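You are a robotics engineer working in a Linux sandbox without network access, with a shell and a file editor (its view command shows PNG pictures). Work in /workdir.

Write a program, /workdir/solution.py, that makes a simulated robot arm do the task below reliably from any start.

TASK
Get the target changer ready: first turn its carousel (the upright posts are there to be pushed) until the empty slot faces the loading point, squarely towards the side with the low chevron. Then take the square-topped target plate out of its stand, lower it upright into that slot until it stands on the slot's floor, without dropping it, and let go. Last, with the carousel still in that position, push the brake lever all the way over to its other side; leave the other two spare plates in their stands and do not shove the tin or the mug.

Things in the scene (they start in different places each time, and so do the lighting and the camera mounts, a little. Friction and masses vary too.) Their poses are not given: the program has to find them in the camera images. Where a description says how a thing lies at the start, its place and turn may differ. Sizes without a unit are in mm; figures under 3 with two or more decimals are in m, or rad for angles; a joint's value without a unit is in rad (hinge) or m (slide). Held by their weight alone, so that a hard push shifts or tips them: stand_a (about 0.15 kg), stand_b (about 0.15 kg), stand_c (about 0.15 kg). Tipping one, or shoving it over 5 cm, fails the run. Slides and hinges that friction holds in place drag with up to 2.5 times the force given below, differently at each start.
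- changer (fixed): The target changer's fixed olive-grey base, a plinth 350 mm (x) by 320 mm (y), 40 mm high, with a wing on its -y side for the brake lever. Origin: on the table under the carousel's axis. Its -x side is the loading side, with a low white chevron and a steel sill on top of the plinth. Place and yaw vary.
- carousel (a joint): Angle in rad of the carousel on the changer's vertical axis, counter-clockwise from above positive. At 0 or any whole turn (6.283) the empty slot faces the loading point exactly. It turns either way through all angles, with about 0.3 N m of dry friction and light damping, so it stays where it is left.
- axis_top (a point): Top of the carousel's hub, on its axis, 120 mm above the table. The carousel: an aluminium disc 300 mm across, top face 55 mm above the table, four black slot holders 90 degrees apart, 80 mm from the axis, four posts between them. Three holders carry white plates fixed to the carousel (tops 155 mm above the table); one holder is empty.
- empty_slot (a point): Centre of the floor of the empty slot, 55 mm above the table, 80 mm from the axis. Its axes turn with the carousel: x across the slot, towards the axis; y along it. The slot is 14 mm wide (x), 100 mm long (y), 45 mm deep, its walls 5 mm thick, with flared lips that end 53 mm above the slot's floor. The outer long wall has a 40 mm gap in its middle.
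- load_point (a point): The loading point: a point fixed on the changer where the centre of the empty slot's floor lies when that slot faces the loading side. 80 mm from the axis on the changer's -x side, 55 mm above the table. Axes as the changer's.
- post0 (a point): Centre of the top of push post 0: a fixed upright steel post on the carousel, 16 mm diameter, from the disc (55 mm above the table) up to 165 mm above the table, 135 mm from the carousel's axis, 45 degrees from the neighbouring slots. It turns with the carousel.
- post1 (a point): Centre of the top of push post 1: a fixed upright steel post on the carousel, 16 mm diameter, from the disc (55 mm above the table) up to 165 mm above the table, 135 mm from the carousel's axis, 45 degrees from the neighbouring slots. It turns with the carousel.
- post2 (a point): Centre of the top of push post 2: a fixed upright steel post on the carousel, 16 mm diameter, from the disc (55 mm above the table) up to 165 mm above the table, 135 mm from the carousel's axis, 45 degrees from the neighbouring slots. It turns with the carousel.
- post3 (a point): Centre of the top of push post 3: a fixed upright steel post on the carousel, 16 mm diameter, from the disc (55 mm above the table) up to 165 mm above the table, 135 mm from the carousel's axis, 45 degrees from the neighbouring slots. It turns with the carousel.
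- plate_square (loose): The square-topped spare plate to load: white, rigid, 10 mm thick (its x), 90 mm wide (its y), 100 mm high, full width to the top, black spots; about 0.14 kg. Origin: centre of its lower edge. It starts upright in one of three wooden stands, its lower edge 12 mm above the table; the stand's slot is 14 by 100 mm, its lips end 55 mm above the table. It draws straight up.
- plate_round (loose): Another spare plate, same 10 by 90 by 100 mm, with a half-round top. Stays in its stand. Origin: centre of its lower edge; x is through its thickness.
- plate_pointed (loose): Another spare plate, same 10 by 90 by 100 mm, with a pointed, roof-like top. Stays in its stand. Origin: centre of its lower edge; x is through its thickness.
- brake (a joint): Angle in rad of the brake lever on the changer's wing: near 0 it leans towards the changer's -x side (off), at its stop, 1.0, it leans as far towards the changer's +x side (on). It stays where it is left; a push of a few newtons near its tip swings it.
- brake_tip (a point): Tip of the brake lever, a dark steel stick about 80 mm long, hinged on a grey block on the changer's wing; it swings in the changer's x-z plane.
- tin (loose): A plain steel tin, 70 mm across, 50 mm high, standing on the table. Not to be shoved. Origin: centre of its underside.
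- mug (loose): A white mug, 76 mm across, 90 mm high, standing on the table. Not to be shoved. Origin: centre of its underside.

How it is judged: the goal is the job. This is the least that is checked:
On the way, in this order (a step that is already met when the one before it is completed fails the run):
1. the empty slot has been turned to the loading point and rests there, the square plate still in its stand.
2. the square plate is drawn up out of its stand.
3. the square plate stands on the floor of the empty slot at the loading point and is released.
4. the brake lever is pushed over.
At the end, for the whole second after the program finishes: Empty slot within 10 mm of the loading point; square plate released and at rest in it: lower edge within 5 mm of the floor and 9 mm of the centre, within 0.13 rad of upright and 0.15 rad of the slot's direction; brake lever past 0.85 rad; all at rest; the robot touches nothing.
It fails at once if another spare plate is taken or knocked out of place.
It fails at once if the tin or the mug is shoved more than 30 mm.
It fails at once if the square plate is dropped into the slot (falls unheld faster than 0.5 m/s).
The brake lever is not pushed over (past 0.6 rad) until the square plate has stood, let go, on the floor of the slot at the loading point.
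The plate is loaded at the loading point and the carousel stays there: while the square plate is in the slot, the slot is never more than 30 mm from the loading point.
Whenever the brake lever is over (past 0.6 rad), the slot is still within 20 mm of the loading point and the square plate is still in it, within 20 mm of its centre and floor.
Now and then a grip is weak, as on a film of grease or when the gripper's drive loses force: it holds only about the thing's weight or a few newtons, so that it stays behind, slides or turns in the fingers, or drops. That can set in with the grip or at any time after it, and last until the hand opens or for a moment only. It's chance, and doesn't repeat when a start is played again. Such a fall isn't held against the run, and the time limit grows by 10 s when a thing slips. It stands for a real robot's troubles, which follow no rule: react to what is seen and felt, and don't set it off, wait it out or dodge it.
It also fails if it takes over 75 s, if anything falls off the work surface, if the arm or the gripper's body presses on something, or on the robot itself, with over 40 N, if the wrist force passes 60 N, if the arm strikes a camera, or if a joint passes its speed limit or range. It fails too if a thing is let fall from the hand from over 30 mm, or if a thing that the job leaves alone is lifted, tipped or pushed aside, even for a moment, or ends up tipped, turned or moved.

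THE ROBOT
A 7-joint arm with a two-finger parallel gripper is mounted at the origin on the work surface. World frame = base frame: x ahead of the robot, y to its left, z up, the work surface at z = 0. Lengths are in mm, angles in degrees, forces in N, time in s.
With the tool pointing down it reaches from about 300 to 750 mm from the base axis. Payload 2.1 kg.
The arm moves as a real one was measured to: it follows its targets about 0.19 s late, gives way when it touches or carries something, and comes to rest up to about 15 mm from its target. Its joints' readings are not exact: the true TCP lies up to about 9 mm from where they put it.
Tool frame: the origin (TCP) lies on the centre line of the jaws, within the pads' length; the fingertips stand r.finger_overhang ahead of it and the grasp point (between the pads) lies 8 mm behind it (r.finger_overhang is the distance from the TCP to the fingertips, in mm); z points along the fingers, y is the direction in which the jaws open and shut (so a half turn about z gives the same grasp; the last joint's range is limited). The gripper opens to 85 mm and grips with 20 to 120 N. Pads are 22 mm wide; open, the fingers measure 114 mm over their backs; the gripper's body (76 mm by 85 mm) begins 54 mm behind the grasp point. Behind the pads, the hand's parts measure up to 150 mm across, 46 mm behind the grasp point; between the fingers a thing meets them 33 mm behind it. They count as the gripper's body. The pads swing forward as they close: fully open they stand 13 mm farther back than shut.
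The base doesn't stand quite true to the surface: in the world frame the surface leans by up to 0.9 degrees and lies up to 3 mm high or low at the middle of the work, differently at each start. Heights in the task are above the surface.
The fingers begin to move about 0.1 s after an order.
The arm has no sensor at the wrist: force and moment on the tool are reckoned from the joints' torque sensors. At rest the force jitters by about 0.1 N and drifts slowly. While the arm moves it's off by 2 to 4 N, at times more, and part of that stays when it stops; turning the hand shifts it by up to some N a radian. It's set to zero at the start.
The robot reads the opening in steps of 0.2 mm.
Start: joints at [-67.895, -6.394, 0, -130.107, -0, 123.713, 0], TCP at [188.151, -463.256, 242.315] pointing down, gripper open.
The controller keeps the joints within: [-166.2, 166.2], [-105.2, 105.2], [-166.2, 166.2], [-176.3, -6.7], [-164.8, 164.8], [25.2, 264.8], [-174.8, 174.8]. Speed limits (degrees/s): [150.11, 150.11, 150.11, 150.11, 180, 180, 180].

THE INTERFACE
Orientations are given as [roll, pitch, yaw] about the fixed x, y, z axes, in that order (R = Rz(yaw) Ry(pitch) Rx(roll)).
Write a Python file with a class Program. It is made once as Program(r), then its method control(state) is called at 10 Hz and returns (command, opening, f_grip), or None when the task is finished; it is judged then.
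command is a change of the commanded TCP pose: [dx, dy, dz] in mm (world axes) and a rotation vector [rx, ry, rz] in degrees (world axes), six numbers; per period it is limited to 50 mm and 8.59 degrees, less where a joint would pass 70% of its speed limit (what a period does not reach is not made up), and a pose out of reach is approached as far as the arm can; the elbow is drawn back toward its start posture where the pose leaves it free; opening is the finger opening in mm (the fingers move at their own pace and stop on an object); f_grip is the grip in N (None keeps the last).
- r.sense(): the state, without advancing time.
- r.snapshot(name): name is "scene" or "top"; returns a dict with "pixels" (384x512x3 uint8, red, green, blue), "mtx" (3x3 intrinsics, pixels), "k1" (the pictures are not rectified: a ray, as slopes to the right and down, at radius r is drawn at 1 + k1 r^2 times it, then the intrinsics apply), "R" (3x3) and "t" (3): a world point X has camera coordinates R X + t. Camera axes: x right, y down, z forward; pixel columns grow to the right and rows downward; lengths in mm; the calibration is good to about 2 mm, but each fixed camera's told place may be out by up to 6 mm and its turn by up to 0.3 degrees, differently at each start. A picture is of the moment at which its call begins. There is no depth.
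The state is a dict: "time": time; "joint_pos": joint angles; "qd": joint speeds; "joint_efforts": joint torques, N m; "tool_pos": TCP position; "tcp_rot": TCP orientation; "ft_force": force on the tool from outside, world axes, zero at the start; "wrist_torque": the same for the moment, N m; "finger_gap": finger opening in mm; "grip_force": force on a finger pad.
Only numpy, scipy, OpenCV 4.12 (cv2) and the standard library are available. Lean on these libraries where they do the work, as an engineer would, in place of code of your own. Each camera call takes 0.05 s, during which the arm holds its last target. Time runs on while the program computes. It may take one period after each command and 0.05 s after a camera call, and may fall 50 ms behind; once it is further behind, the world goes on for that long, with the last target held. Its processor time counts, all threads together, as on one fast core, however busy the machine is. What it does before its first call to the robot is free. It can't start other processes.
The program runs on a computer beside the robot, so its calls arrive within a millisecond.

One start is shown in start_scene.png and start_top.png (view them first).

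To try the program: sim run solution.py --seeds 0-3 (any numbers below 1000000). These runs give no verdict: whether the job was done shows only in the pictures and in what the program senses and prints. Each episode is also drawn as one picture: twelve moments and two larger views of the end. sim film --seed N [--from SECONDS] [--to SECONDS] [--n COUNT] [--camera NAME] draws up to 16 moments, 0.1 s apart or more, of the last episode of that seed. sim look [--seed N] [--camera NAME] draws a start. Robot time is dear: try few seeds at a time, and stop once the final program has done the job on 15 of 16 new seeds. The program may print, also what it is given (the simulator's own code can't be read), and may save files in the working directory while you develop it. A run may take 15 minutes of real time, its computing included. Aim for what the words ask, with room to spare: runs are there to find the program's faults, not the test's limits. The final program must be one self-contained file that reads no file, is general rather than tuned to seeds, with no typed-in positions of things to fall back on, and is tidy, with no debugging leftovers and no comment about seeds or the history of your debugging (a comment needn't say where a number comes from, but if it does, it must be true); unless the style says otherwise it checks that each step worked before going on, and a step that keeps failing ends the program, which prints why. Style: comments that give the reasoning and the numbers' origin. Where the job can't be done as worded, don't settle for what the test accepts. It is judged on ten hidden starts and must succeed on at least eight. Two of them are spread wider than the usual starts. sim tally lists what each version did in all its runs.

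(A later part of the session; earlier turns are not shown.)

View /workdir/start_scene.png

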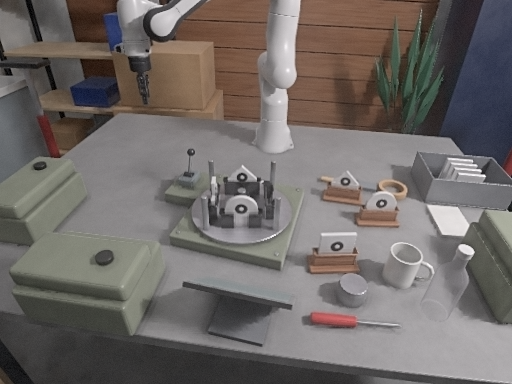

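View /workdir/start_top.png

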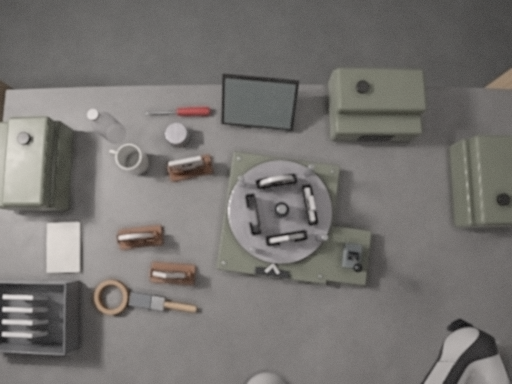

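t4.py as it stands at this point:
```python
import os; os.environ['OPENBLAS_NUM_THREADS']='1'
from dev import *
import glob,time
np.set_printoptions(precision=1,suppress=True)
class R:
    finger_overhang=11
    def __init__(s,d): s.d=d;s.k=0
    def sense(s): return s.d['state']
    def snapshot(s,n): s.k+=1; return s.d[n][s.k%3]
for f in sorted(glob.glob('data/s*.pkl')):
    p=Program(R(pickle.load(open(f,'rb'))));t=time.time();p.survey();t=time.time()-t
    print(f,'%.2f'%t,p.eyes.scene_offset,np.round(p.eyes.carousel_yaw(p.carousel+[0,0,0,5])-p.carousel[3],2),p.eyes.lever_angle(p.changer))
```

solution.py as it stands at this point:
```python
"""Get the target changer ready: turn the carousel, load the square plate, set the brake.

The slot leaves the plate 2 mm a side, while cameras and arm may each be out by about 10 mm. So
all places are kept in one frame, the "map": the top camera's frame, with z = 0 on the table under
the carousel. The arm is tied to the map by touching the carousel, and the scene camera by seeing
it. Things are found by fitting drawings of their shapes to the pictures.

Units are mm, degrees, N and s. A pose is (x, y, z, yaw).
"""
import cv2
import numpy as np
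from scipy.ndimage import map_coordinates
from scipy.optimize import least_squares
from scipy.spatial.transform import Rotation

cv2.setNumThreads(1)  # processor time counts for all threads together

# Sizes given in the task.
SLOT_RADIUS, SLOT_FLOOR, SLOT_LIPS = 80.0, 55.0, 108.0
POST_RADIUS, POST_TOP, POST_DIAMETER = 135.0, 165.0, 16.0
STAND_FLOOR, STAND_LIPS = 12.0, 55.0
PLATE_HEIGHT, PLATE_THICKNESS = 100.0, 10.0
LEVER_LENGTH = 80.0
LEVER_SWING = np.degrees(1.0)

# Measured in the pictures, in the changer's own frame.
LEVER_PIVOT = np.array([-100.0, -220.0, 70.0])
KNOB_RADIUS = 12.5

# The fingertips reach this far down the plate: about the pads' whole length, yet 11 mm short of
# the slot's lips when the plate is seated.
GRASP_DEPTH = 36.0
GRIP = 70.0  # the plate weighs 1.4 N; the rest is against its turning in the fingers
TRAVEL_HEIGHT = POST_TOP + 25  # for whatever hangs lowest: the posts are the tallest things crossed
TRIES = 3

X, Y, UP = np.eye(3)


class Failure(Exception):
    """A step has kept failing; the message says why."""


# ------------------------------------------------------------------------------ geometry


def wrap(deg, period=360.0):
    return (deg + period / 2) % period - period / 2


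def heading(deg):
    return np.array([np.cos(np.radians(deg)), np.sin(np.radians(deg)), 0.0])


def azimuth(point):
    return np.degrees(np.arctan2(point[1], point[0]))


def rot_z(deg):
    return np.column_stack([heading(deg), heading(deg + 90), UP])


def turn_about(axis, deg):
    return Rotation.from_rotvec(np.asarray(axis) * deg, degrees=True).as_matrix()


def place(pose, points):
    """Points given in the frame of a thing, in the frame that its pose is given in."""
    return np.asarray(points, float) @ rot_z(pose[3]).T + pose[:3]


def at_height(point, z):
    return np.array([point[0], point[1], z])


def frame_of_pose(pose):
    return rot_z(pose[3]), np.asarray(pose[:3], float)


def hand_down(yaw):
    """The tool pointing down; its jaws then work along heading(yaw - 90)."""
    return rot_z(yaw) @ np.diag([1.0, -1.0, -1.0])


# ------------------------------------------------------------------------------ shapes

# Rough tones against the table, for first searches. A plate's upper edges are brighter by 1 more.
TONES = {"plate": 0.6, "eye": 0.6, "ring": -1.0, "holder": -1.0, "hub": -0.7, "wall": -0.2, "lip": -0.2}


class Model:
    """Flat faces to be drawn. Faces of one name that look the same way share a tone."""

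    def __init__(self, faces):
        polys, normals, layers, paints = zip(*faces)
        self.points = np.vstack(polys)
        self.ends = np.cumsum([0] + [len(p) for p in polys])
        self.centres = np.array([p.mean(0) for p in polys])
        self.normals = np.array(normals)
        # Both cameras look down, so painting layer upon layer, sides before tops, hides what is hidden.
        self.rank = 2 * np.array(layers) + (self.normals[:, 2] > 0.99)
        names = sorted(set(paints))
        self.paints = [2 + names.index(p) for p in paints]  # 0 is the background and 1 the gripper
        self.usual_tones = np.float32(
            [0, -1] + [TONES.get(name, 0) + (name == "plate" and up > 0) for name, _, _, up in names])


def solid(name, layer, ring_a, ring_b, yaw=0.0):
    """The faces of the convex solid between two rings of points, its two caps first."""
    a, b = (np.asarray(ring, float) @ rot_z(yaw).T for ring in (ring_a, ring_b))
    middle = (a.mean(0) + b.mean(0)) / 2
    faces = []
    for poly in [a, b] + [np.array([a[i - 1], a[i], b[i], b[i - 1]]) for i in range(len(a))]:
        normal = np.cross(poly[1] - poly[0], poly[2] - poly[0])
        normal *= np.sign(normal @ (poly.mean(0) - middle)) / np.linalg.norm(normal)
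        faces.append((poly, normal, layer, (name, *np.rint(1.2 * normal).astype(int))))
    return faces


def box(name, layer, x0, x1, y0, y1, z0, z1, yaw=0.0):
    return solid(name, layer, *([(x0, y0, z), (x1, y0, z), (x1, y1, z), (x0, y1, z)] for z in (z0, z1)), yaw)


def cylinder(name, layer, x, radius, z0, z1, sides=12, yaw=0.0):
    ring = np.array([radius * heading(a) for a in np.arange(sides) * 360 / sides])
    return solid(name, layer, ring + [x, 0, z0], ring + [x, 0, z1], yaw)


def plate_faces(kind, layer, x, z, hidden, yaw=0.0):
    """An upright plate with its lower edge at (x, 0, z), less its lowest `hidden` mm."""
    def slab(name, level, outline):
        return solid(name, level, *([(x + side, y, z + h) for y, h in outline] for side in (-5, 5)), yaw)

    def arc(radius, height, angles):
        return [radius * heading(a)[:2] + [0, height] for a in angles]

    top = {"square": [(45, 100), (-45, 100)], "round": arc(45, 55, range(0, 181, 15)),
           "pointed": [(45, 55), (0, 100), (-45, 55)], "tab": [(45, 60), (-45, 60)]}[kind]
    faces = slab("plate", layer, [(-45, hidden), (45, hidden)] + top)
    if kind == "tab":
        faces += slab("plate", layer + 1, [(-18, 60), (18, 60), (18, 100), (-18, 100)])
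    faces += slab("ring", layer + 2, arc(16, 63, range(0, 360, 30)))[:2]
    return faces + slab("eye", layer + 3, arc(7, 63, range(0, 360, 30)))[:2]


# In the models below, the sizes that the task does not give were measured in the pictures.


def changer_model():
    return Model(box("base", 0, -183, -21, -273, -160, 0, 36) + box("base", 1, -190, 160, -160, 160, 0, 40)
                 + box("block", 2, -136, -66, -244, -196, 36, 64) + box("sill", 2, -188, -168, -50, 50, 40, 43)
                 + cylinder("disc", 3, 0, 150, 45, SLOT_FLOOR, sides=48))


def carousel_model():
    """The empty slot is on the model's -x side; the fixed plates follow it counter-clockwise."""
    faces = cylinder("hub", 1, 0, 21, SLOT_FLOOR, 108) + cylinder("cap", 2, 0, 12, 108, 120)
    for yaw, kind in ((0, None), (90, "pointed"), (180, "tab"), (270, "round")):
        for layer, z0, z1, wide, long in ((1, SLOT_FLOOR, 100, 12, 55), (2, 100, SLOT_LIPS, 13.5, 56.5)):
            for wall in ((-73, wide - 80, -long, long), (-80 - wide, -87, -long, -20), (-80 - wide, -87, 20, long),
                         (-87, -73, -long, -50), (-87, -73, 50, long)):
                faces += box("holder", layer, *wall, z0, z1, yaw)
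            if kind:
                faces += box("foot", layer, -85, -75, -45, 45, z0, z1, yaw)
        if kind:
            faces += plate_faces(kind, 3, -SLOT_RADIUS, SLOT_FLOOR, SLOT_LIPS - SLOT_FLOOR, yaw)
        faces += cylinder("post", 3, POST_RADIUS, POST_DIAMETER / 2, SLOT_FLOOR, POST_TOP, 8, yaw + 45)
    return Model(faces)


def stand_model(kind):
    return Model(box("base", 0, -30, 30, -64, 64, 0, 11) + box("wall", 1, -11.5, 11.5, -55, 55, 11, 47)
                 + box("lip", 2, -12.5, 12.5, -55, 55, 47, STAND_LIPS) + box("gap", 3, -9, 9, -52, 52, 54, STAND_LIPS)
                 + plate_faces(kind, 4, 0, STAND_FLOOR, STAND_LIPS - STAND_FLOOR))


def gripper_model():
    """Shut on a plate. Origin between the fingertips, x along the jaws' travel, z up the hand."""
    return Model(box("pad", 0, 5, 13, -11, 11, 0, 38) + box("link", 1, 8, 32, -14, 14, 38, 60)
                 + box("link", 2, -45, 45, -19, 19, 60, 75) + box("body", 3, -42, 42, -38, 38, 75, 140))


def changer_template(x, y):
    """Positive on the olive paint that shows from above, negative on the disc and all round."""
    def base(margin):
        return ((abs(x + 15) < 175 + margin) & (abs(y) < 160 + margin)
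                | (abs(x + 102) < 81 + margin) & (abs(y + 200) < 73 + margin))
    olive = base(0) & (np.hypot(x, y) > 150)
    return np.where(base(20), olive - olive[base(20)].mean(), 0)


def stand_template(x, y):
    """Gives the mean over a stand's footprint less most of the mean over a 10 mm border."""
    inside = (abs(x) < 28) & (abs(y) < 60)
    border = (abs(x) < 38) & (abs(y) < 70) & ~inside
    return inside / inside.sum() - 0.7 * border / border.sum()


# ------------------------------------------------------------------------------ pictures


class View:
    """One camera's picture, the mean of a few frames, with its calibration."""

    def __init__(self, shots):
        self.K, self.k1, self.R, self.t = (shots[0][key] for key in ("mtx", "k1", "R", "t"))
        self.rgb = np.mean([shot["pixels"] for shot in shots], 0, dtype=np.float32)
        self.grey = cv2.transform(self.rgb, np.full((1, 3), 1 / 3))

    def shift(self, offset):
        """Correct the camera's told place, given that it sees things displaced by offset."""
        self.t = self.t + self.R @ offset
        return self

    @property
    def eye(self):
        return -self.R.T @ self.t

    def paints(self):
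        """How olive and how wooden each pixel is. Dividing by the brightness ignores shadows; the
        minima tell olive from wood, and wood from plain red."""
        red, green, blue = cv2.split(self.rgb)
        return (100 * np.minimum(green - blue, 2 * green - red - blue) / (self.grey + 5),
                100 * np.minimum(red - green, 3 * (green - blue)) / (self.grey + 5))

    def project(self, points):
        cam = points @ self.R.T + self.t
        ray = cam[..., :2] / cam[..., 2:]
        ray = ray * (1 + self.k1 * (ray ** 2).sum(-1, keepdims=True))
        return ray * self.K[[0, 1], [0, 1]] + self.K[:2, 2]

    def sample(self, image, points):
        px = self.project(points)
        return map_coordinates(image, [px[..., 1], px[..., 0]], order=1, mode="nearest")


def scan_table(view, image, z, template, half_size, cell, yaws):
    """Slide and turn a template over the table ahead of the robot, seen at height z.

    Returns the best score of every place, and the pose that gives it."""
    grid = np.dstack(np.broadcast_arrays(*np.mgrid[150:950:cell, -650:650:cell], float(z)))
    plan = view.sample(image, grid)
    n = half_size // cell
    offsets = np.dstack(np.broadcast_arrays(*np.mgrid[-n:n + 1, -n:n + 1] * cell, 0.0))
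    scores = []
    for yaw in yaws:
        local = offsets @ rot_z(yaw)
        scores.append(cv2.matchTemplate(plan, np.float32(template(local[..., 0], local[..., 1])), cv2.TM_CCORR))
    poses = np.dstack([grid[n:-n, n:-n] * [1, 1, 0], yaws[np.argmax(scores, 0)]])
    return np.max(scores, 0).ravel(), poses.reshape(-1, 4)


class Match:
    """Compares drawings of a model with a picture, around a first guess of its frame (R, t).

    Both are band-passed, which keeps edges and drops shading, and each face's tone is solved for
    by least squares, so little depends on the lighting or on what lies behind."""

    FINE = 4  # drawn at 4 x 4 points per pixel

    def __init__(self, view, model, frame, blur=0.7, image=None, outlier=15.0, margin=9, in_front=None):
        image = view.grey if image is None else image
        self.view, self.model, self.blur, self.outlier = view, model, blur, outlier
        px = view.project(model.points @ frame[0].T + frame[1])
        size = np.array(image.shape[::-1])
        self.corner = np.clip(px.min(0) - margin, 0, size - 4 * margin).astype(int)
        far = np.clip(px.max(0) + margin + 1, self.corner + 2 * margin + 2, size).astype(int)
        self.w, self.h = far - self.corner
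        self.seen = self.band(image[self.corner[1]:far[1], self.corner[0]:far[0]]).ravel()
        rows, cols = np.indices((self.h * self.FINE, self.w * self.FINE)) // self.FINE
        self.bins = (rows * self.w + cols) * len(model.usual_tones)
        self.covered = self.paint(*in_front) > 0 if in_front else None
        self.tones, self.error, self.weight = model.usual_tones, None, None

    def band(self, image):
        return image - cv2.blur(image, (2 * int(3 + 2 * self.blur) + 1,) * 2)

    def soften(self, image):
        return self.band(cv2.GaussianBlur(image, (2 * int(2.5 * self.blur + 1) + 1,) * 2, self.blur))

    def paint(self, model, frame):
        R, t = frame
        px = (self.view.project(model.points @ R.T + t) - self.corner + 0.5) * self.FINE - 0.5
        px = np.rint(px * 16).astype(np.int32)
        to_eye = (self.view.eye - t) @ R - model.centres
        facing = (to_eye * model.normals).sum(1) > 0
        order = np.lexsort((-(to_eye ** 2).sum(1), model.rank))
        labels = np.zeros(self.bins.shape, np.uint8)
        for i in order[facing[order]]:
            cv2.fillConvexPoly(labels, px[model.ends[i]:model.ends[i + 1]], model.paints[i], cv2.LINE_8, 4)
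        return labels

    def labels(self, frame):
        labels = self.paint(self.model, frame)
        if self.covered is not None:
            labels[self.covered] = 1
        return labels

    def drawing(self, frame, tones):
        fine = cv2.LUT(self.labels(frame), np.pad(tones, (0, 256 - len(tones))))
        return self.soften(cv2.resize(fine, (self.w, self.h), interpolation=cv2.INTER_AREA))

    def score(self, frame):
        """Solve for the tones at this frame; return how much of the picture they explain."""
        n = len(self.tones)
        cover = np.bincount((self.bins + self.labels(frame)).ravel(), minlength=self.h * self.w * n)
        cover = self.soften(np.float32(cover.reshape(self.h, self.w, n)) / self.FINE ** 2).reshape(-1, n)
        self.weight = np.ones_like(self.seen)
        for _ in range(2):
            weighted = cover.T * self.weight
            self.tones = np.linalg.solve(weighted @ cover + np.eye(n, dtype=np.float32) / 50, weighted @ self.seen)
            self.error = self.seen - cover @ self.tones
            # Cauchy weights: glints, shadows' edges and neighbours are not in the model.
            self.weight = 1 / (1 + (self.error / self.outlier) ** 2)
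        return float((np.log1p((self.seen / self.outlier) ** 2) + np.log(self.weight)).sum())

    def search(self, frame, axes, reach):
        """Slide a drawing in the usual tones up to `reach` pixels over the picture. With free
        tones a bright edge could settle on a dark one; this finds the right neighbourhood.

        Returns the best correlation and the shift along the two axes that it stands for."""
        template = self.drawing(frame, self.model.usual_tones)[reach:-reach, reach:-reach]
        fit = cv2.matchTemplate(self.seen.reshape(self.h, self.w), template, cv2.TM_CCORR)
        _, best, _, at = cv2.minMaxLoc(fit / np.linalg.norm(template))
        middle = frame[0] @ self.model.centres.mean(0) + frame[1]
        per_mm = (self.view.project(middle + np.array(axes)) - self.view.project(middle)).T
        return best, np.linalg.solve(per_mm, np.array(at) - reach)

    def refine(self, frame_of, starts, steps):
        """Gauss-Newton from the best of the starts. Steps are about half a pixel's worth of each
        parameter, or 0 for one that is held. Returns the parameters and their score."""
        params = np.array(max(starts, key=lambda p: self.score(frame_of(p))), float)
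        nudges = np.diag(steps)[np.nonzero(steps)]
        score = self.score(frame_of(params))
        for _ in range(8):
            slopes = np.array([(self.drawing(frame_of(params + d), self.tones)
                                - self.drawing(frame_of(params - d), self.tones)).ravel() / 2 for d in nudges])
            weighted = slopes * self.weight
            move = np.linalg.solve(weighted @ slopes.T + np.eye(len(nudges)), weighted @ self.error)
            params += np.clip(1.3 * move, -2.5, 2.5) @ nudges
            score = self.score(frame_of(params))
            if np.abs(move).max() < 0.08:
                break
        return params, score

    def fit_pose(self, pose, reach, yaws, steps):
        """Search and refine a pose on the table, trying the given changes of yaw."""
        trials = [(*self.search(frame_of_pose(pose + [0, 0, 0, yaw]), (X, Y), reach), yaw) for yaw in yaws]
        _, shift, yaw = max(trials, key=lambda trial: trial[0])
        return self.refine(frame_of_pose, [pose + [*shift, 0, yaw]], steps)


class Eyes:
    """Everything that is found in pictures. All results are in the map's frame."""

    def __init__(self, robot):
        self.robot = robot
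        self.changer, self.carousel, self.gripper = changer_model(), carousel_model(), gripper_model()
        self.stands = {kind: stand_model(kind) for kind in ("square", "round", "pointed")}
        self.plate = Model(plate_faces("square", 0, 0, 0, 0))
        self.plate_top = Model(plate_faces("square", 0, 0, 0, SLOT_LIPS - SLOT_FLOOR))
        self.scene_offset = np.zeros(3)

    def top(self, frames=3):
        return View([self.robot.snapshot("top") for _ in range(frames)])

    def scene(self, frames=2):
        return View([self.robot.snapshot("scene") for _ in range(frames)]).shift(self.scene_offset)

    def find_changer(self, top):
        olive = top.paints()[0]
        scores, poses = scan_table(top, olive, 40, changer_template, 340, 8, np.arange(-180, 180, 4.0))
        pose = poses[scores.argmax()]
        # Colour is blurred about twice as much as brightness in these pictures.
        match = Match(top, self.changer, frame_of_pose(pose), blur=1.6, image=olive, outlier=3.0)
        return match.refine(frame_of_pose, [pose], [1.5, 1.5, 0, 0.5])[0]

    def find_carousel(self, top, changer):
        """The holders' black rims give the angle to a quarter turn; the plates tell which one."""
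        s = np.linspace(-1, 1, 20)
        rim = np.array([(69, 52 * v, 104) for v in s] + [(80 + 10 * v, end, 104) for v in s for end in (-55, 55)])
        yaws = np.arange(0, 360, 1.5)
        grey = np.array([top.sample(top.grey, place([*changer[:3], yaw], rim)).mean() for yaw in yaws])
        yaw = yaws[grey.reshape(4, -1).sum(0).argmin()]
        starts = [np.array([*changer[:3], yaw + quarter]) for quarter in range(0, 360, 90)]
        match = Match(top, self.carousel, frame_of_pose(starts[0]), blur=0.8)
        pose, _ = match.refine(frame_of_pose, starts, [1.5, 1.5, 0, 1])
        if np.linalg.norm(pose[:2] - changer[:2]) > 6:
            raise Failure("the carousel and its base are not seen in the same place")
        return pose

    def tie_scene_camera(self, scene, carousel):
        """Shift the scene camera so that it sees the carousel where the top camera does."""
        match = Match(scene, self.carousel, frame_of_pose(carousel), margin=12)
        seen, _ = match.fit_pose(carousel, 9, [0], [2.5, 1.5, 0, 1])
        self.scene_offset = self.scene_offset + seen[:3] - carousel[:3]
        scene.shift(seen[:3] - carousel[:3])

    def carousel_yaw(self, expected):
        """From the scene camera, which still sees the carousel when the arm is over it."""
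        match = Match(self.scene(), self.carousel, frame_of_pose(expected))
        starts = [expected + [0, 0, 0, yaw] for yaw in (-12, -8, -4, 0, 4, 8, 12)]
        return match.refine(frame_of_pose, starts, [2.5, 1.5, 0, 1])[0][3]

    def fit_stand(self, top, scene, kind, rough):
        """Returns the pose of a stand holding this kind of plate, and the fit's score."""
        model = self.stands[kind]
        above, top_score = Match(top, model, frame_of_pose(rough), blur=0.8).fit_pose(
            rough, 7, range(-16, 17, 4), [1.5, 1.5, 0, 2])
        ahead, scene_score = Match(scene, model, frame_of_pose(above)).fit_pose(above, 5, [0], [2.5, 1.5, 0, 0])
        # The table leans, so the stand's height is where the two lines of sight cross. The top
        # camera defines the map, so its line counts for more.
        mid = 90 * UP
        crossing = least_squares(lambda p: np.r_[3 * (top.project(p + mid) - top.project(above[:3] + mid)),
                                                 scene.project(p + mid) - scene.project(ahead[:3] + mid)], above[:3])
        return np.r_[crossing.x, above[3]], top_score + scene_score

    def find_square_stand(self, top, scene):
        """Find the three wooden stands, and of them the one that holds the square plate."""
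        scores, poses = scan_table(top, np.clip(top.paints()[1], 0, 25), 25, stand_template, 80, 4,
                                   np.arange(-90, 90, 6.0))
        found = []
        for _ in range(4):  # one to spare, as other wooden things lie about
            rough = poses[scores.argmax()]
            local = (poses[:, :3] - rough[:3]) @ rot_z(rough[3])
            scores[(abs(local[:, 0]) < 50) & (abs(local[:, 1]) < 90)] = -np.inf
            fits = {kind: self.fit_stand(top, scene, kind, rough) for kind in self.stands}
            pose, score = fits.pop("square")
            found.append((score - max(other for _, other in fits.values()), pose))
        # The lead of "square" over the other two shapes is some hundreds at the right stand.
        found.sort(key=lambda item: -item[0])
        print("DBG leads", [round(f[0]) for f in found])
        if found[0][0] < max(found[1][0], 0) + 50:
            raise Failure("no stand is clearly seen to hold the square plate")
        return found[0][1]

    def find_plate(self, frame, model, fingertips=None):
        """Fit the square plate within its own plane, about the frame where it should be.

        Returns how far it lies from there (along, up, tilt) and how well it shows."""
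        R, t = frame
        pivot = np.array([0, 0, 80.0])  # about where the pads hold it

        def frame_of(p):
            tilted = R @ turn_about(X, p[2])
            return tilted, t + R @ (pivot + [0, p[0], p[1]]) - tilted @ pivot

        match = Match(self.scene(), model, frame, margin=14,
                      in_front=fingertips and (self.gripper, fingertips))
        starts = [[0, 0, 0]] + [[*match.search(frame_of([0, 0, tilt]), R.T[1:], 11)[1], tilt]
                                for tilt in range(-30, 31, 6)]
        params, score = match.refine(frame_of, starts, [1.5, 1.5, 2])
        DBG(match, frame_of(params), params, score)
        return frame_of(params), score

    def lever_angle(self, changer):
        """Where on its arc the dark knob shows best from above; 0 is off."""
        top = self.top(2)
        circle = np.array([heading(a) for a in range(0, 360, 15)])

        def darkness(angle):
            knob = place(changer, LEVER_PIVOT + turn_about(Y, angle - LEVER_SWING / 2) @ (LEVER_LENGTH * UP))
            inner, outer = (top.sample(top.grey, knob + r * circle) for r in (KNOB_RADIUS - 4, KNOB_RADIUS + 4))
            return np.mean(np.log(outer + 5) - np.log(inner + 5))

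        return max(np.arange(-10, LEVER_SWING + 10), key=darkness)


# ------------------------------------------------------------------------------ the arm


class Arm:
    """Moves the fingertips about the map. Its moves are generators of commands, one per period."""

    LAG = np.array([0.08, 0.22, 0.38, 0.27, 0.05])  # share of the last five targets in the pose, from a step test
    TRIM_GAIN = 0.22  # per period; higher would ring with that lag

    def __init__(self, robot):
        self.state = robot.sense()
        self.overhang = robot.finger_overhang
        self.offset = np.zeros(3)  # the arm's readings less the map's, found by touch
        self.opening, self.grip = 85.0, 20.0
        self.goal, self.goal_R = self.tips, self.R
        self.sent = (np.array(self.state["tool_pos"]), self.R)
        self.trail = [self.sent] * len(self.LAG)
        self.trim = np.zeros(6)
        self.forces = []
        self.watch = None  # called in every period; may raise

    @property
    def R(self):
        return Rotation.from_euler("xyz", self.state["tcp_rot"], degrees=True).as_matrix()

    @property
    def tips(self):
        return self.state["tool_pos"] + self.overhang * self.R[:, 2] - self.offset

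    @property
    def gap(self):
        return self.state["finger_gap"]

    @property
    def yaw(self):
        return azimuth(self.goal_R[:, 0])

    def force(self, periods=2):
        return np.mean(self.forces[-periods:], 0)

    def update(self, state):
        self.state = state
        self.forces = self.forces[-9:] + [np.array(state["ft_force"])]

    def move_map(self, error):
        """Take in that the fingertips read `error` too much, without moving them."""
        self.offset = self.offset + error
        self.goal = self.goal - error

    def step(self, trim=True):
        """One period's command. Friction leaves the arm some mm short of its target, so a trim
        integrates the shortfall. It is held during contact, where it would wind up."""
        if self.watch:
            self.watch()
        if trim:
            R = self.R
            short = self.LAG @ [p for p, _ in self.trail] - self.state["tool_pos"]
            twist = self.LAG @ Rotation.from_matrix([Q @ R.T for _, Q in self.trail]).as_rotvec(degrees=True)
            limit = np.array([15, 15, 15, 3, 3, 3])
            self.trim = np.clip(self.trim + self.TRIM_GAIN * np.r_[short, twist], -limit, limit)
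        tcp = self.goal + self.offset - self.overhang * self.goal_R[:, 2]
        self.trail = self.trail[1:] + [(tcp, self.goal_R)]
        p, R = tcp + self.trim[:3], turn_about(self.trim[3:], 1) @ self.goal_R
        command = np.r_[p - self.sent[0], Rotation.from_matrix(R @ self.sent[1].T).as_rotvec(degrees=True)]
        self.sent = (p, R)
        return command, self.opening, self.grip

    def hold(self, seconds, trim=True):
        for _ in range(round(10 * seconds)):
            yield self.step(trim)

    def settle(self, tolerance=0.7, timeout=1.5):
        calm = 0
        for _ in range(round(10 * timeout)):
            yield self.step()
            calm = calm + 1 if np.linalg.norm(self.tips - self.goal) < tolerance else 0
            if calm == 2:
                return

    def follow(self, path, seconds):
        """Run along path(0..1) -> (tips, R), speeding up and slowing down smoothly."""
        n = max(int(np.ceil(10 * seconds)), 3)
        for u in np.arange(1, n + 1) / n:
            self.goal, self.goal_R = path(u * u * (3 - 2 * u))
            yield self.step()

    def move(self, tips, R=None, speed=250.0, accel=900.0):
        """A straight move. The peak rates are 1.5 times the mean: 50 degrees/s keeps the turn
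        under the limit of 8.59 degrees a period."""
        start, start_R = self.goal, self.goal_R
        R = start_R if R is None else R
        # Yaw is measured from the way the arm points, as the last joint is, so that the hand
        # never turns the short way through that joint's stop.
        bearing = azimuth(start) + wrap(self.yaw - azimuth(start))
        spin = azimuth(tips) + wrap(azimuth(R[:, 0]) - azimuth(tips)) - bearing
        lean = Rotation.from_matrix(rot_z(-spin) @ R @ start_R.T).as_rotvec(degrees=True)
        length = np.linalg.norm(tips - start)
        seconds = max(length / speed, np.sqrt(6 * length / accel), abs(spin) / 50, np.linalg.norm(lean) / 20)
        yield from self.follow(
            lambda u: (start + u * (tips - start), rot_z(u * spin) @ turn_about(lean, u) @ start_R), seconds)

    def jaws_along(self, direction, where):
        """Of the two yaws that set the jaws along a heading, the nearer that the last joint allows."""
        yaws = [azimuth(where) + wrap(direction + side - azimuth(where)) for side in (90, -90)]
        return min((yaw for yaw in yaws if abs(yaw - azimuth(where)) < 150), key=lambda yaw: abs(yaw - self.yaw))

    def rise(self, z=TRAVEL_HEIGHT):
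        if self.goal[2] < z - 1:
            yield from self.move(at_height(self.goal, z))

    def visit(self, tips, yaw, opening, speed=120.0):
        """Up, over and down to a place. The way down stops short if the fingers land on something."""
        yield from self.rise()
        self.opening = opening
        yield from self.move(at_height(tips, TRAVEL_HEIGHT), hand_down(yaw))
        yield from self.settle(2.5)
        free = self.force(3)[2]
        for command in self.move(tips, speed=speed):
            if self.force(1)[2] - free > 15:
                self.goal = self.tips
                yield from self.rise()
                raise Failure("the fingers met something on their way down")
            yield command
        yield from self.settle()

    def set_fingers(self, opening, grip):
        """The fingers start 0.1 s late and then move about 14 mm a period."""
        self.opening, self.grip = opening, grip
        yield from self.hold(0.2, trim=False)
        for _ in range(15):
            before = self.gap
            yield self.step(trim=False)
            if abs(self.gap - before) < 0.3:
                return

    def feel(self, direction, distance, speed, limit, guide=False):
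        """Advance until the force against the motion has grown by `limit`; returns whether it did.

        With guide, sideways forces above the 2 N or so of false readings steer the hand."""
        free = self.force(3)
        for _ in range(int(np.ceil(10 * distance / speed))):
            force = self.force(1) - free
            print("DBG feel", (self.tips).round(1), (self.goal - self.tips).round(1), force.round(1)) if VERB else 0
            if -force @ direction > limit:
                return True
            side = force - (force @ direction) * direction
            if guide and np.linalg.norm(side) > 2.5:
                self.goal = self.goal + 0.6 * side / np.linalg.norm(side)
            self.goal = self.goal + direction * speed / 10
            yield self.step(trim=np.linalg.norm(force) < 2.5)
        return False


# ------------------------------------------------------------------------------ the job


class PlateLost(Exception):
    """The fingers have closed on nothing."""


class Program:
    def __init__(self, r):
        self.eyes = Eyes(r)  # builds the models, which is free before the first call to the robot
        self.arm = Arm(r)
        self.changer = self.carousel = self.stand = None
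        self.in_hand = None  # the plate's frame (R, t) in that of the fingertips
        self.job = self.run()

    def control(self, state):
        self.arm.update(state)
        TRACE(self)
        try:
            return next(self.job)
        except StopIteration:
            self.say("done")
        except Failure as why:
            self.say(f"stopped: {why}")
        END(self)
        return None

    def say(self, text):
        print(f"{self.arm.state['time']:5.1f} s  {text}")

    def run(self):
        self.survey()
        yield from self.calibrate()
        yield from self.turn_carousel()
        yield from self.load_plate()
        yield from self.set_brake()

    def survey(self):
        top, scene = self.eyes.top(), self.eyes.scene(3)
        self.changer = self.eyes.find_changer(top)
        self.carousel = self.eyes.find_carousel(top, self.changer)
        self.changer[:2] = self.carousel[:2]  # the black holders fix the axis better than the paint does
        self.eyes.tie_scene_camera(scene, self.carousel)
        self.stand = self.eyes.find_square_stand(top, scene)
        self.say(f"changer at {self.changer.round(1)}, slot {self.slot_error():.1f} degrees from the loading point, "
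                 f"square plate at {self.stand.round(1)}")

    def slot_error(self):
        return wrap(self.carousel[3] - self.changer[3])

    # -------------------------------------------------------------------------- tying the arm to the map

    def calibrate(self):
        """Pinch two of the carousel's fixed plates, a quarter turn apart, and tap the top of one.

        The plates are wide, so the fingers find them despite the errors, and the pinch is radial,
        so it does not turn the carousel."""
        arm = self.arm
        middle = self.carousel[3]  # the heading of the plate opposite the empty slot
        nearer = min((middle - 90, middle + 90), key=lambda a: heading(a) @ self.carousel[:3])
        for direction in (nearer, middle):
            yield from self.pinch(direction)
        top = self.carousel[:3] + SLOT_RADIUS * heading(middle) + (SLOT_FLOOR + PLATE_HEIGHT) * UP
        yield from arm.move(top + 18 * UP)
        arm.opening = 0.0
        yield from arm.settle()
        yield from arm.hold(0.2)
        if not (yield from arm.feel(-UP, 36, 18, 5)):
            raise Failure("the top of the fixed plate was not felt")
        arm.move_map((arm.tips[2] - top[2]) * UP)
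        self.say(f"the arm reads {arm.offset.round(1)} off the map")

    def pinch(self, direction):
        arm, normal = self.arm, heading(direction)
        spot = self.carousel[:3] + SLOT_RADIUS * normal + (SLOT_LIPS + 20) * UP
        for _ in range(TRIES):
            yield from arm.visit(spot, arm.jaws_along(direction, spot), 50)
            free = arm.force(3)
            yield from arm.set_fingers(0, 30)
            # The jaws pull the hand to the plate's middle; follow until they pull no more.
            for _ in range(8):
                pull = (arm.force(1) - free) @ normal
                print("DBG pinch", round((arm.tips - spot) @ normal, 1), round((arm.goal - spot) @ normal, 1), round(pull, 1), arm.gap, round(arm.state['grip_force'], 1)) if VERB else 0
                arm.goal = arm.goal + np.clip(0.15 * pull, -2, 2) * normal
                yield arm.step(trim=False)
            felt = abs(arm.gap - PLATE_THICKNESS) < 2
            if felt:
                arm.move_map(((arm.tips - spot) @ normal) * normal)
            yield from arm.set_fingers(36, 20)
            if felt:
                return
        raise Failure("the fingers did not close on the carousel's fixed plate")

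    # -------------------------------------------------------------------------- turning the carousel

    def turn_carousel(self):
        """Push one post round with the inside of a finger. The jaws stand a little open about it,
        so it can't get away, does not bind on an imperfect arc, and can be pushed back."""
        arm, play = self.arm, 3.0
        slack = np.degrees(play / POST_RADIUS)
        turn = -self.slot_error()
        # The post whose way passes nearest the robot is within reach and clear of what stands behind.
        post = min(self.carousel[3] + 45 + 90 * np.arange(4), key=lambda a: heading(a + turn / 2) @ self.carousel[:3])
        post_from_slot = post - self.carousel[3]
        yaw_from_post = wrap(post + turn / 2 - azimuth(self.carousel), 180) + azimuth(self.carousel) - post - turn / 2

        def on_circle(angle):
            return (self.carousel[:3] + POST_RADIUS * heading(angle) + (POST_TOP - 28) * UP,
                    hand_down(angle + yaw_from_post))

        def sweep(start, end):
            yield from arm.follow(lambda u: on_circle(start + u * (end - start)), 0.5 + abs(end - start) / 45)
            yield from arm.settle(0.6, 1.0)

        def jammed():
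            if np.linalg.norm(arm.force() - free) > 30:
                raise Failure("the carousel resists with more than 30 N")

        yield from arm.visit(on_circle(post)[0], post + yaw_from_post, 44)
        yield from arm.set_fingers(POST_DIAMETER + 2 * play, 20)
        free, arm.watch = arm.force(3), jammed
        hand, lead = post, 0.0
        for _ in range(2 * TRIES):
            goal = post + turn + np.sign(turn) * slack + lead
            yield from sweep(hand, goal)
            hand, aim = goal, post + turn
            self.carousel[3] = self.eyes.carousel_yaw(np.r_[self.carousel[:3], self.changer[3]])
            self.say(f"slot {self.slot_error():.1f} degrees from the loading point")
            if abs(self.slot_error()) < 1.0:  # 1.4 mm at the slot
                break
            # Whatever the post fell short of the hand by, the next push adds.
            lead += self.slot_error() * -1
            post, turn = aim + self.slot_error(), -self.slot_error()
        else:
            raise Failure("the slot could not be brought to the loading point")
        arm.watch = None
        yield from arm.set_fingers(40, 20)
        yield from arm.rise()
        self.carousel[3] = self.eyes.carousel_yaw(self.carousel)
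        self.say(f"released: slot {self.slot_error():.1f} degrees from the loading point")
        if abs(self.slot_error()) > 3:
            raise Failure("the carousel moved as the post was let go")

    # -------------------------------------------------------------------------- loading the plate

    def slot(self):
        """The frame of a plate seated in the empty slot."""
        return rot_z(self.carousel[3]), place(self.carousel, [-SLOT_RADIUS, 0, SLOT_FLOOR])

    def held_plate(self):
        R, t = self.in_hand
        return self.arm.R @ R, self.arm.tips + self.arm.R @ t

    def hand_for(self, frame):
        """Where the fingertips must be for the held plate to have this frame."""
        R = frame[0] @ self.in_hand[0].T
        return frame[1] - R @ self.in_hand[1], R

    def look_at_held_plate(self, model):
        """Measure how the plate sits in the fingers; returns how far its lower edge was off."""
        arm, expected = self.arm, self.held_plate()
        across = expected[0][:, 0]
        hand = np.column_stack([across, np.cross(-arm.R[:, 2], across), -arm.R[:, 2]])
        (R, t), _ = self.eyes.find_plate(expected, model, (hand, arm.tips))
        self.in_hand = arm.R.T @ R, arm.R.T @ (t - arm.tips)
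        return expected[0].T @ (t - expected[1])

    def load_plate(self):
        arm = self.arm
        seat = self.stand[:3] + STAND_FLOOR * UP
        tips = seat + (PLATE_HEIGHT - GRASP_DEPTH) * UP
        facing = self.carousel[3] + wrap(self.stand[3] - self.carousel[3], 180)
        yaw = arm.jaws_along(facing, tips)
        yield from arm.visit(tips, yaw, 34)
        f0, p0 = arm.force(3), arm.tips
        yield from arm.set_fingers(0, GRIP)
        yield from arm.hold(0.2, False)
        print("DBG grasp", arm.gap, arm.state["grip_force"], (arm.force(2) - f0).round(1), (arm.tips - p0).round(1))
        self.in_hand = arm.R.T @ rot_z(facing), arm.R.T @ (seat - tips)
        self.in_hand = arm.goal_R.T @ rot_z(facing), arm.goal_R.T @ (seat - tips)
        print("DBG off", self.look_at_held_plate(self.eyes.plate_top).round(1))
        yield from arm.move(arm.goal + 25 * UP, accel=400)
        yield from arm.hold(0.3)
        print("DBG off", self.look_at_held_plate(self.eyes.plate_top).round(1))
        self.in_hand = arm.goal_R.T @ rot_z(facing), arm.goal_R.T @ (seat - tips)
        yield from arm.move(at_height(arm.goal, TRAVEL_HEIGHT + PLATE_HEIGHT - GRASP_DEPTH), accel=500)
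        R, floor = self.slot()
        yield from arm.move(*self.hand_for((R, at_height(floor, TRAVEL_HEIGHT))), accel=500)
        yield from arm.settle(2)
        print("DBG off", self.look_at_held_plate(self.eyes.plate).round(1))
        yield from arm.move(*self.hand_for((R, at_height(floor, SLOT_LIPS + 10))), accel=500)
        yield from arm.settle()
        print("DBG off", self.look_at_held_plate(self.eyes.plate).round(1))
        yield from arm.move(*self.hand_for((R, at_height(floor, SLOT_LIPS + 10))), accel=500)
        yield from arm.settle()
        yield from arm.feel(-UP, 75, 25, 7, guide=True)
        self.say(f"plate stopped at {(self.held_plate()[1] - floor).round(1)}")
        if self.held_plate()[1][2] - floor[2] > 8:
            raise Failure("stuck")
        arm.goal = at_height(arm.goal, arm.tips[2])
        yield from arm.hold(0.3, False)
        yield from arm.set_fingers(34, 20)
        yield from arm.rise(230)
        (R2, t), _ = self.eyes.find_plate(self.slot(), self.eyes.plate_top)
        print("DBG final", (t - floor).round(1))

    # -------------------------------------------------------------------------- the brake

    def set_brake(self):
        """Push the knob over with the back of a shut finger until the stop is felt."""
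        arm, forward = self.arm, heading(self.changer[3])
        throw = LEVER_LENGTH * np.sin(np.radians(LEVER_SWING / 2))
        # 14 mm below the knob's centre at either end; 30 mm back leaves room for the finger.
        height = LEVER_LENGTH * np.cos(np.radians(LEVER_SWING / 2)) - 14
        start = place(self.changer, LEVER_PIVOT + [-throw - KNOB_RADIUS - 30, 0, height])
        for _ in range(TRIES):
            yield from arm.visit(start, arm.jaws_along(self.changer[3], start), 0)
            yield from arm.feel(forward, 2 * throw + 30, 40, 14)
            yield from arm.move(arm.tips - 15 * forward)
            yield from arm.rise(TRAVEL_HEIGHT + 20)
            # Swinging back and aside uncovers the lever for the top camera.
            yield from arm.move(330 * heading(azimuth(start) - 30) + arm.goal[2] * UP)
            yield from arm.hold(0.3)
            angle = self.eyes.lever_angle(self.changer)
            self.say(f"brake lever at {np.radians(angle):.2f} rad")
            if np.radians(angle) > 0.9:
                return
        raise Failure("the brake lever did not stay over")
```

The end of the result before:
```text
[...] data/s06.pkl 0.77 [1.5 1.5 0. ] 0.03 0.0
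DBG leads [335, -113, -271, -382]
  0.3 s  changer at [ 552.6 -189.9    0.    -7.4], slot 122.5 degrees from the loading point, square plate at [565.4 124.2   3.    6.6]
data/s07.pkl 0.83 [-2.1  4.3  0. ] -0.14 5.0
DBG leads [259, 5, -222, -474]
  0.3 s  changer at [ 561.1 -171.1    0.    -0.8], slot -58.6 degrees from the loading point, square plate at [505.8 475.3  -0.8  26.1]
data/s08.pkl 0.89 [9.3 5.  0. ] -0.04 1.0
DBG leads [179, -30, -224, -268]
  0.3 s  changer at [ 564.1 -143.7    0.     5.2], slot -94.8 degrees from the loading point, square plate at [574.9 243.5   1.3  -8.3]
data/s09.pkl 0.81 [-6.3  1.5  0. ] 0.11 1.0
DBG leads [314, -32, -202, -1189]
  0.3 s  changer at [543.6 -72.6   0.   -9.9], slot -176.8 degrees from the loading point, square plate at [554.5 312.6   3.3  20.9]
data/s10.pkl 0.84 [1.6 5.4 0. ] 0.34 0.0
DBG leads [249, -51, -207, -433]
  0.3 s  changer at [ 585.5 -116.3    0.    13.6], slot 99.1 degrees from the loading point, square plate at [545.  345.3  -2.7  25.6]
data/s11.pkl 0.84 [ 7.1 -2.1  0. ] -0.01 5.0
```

```bash
cd /workdir; python3 - <<'E'
s=open('solution.py').read()
a=s.index("        found = []\n        for _ in range(4)"); b=s.index("    def find_plate")
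s=s[:a]+'''        fits = []
        for _ in range(3):
            rough = poses[scores.argmax()]
            local = (poses[:, :3] - rough[:3]) @ rot_z(rough[3])
            scores[(abs(local[:, 0]) < 50) & (abs(local[:, 1]) < 90)] = -np.inf
            fits.append({kind: self.fit_stand(top, scene, kind, rough) for kind in self.stands})
        # There is one plate of each shape. The right choice leads the others by some hundreds.
        totals = [max(fits[i]["square"][1] + fits[j]["round"][1] + fits[k]["pointed"][1]
                      for j, k in permutations({0, 1, 2} - {i})) for i in range(3)]
        print("DBG lead", round(max(totals) - np.median(totals)))
        if max(totals) - np.median(totals) < 60:
            raise Failure("no stand is clearly seen to hold the square plate")
        return fits[np.argmax(totals)]["square"][0]

'''+s[b:]
s=s.replace('import cv2\n','from itertools import permutations\n\nimport cv2\n',1)
open('solution.py','w').write(s)
E
cat solution.py dbg_tail.py > dev.py; python3 t4.py | grep lead | xargs; sim run dev.py --seeds 1
```

```text
DBG lead 696 DBG lead 723 DBG lead 523 DBG lead 460 DBG lead 430 DBG lead 668 DBG lead 364 DBG lead 717 DBG lead 733 DBG lead 402 DBG lead 516 DBG lead 682
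seed 1: ran (68.7 s, 0.8 s of it while the program computed)
  peaks (forces smoothed over 0.04 s; joint_speed as a share of its limit): {'wrist_N': 12.9, 'joint_speed': 0.43}
  printed:
    DBG lead 724
      0.0 s  changer at [ 545.2 -166.6    0.    -2.8], slot -97.2 degrees from the loading point, square plate at [5.873e+02 2.364e+02 2.000e+00 3.000e-01]
    DBG pinch -7.3 0.0 -6.1 9.315 31.7
    DBG pinch -7.3 -0.9 -6.0 9.315 31.7
    DBG pinch -7.3 -1.8 -5.8 9.315 31.8
    DBG pinch -7.3 -2.7 -5.7 9.315 31.8
    DBG pinch -7.3 -3.5 -5.6 9.315 31.8
    DBG pinch -7.3 -4.4 -5.4 9.315 31.7
    DBG pinch -7.3 -5.2 -5.0 9.315 31.6
    DBG pinch -7.3 -6.0 -4.8 9.315 31.6
    DBG pinch 15.3 0.0 5.5 9.521999999999998 31.0
    DBG pinch 15.3 0.8 5.6 9.521999999999998 30.7
    DBG pinch 15.3 1.7 5.6 9.521999999999998 30.7
    DBG pinch 15.3 2.5 5.5 9.521999999999998 30.6
    DBG pinch 15.3 3.3 5.4 9.521999999999998 30.5
    DBG pinch 15.3 4.1 5.3 9.521999999999998 30.5
    DBG pinch 15.3 4.9 5.1 9.521999999999998 30.4
    DBG pinch 15.3 5.7 4.7 9.521999999999998 30.3
    DBG feel [ 531.4 -245.5  172.8] [-0.1  0.1  0.2] [-0.2  0.   0. ]
    DBG feel [ 531.5 -245.6  172.9] [-0.2  0.2 -1.7] [-0.   0.   0.1]
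    DBG feel [ 531.5 -245.5  172.6] [-0.2  0.2 -3.2] [-0.1  0.6  0.3]
    DBG feel [ 531.2 -245.4  171.7] [ 0.1  0.1 -4.1] [0.4 0.1 0.6]
    DBG feel [ 530.9 -245.2  170.2] [ 0.4 -0.1 -4.4] [ 1.3 -0.  -0.7]
    DBG feel [ 530.4 -245.   168.4] [ 0.9 -0.3 -4.4] [1.5 0.2 0. ]
    DBG feel [ 530.  -244.8  166.5] [ 1.3 -0.6 -4.3] [ 1.5  0.2 -0.1]
    DBG feel [ 529.5 -244.6  164.8] [ 1.8 -0.8 -4.4] [ 1.1  0.2 -0.8]
    DBG feel [ 529.1 -244.4  163.2] [ 2.2 -1.  -4.6] [1.4 1.5 0.1]
    DBG feel [ 529.3 -244.4  161.7] [ 2.  -0.9 -4.9] [1.5 1.  0.3]
    DBG feel [ 530.2 -244.9  160.2] [ 1.1 -0.5 -5.2] [-0.   0.5 -0.1]
    DBG feel [ 531.4 -245.5  158.6] [-0.1  0.1 -5.4] [ 0.4  0.4 -0.2]
    DBG feel [ 532.5 -246.   156.7] [-1.2  0.7 -5.3] [ 1.3 -0.5  0.4]
    DBG feel [ 533.1 -246.3  154.4] [-1.8  1.  -4.8] [ 0.5 -0.2  4. ]
    DBG feel [ 533.7 -246.7  154.3] [-2.4  1.3 -6.5] [-1.7  0.9  4.7]
    DBG feel [ 533.6 -246.7  154.3] [-2.3  1.3 -8.3] [-1.5  0.6  5.3]
     18.5 s  the arm reads [  4.6 -16.4  -0.7] off the map
     27.9 s  slot 1.0 degrees from the loading point
     29.6 s  slot 1.0 degrees from the loading point
     31.3 s  slot -1.1 degrees from the loading point
     33.1 s  slot -1.3 degrees from the loading point
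     34.9 s  slot -0.7 degrees from the loading point
     36.1 s  released: slot -0.3 degrees from the loading point
    DBG grasp 9.108 68.94376158714294 [-0.7 -0.9  1.5] [-0.1  0.2 -0.1]
    DBG plate [-5.6  0.3 -0.4] 294
    DBG off [ 0.  -6.1  0.3]
    DBG plate [-0.4 -0.   0. ] 297
    DBG off [ 0.  -0.4 -0. ]
    DBG plate [ 1.4 -5.   0.2] 1374
    DBG off [-0.   1.8 -5. ]
    DBG plate [-0.1  0.5  0.2] 1253
    DBG off [0.  0.2 0.5]
    DBG feel [ 465.1 -163.2  186.8] [ 0.1 -0.5 -0.3] [0.  0.  0.2]
    DBG feel [ 465.2 -163.3  186.8] [ 0.  -0.5 -2.7] [-0.1  0.1  0.2]
    DBG feel [ 465.1 -163.3  186.3] [ 0.1 -0.5 -4.8] [ 0.1 -0.   0.2]
    DBG feel [ 464.8 -163.1  185.1] [ 0.4 -0.6 -6.1] [-0.6  0.2  0.3]
    DBG feel [ 464.1 -162.8  183.4] [ 1.1 -0.9 -6.9] [-0.3  0.5  0.4]
    DBG feel [ 463.3 -162.5  181.6] [ 1.9 -1.2 -7.6] [-0.1  0.4  0.6]
    DBG feel [ 462.5 -162.2  179.8] [ 2.7 -1.5 -8.3] [-0.1  1.2  0.3]
    DBG feel [ 462.1 -162.1  177.8] [ 3.1 -1.7 -8.8] [0.1 0.6 1.4]
    DBG feel [ 462.2 -162.1  175.2] [ 3.  -1.6 -8.7] [-0.8  0.2  0.6]
    DBG feel [ 462.5 -162.4  172.1] [ 2.7 -1.4 -8.1] [-0.9  0.8  0.8]
    DBG feel [ 463.1 -162.7  168.7] [ 2.1 -1.1 -7.2] [-0.9  0.5  0.7]
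    DBG feel [ 463.7 -163.   165.1] [ 1.5 -0.8 -6.1] [-1.1  0.2  0.7]
    DBG feel [ 464.2 -163.2  161.6] [ 1.  -0.5 -5.1] [-0.6 -0.4  0.6]
    DBG feel [ 464.6 -163.5  158.5] [ 0.6 -0.3 -4.5] [-0.4 -0.6  0.9]
    DBG feel [ 465.1 -163.7  155.8] [ 0.1 -0.  -4.2] [-0.3  0.3  0.3]
    DBG feel [ 465.6 -163.9  153.4] [-0.3  0.2 -4.3] [-0.2  0.  -0.1]
    DBG feel [ 465.7 -164.1  151.1] [-0.5  0.3 -4.5] [-0.7  0.8  0.1]
    DBG feel [ 465.7 -164.1  148.8] [-0.5  0.4 -4.8] [-0.7  0.6  0.3]
    DBG feel [ 465.6 -164.1  146.5] [-0.4  0.4 -5. ] [-0.8 -0.3  0.6]
    DBG feel [ 465.6 -164.1  144.1] [-0.4  0.4 -5.1] [-0.9  0.7  0.2]
    DBG feel [ 465.5 -164.1  141.7] [-0.3  0.3 -5.2] [-0.3 -0.6  0.3]
    DBG feel [ 465.5 -164.   139.3] [-0.3  0.3 -5.3] [ 0.9  0.2 -0.4]
    DBG feel [ 465.4 -164.   136.8] [-0.2  0.2 -5.3] [ 0.4 -0.  -0.5]
    DBG feel [ 465.4 -164.   134.3] [-0.2  0.2 -5.3] [0.2 1.2 0.5]
    DBG feel [ 465.3 -164.   131.7] [-0.1  0.2 -5.2] [ 0.5  1.2 -0.1]
    DBG feel [ 465.3 -164.   129.2] [-0.   0.2 -5.2] [-0.3  0.5  0.9]
    DBG feel [ 465.2 -164.   126.7] [ 0.   0.2 -5.2] [-0.8  1.7  0.4]
    DBG feel [ 465.3 -164.1  124.3] [-0.1  0.3 -5.3] [-1.6  0.1  8.9]
     55.3 s  plate stopped at [ 0.1 -0.4  0.8]
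    DBG plate [-1.2 -0.6 -0.4] 694
    DBG final [-0.1 -1.8 -0.6]
    DBG feel [ 354.3 -376.7  126.5] [-0.6 -0.7 -0.3] [-0.1 -0.4 -0.1]
    DBG feel [ 354.2 -376.5  126.4] [ 3.5 -1.2 -0.2] [-0.4 -0.6 -0.1]
    DBG feel [ 354.8 -376.   126.4] [ 7.  -1.9 -0.2] [ 0.1 -0.4  0.2]
    DBG feel [ 356.3 -374.6  126.4] [ 9.5 -3.5 -0.2] [-0.1  0.3  0.5]
    DBG feel [ 358.5 -373.   126.6] [11.2 -5.3 -0.4] [ 0.6 -0.3  0.4]
    DBG feel [ 361.7 -372.1  127.9] [12.  -6.3 -1.7] [-0.4  0.6  1.3]
    DBG feel [ 365.5 -372.2  129.8] [12.2 -6.4 -3.6] [-0.  -0.2 -0.2]
    DBG feel [ 370.  -373.1  131.4] [11.7 -5.7 -5.2] [-0.3  1.3  0.3]
    DBG feel [ 374.1 -374.3  132. ] [11.6 -4.7 -5.8] [-1.6  1.9  2.1]
    DBG feel [ 378.  -375.9  131.7] [11.7 -3.3 -5.5] [-1.4  1.7  2.6]
    DBG feel [ 382.5 -377.5  130.9] [11.2 -1.9 -4.7] [-2.   1.3  1.7]
    DBG feel [ 387.1 -378.8  130. ] [10.6 -0.8 -3.8] [-1.6  0.7  1.2]
    DBG feel [ 391.6 -379.8  129.4] [10.1 -0.  -3.2] [-1.4  1.   1.2]
    DBG feel [ 395.7 -380.4  129. ] [10.   0.4 -2.8] [-1.3  0.1  1.7]
    DBG feel [ 399.8 -380.9  128.6] [ 9.9  0.7 -2.4] [-0.1 -0.1  1. ]
    DBG feel [ 404.2 -381.2  128.1] [ 9.5  0.9 -1.9] [-0.8  1.   0.5]
    DBG feel [ 408.8 -381.5  127.6] [ 8.8  0.9 -1.4] [-0.2 -0.2  0.7]
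    DBG feel [ 413.6 -381.7  126.9] [ 8.1  0.9 -0.7] [-1.8  0.2  1.2]
    DBG feel [ 418.2 -381.8  126.3] [ 7.5  0.9 -0.1] [-0.7  0.8  1.2]
    DBG feel [ 422.6 -382.   125.7] [7.1 0.8 0.5] [ 0.1 -0.5  0.7]
    DBG feel [ 426.6 -382.3  125.3] [7.  0.9 0.9] [-1.4 -0.2  0.6]
    DBG feel [ 430.3 -382.5  124.7] [7.4 0.9 1.5] [-0.8 -0.7  0.1]
    DBG feel [ 433.6 -382.7  124. ] [8.  0.9 2.2] [-1.  -0.   0.1]
    DBG feel [ 436.8 -382.8  123.3] [8.8 0.8 2.9] [-1.1 -1.   0.1]
    DBG feel [ 440.1 -382.6  122.8] [9.5 0.4 3.4] [-0.8  0.2 -0.9]
    DBG feel [ 441.6 -382.6  122.7] [12.   0.3  3.5] [-3.9  2.3  0.9]
    DBG feel [ 441.6 -382.5  122.8] [16.  -0.   3.4] [-6.   1.1  1. ]
     67.3 s  brake lever at 0.98 rad
     67.3 s  done
    DBG tag 5452
seed 1 drawn, picture: /workdir/pics/film_14_1.png
1 run
```

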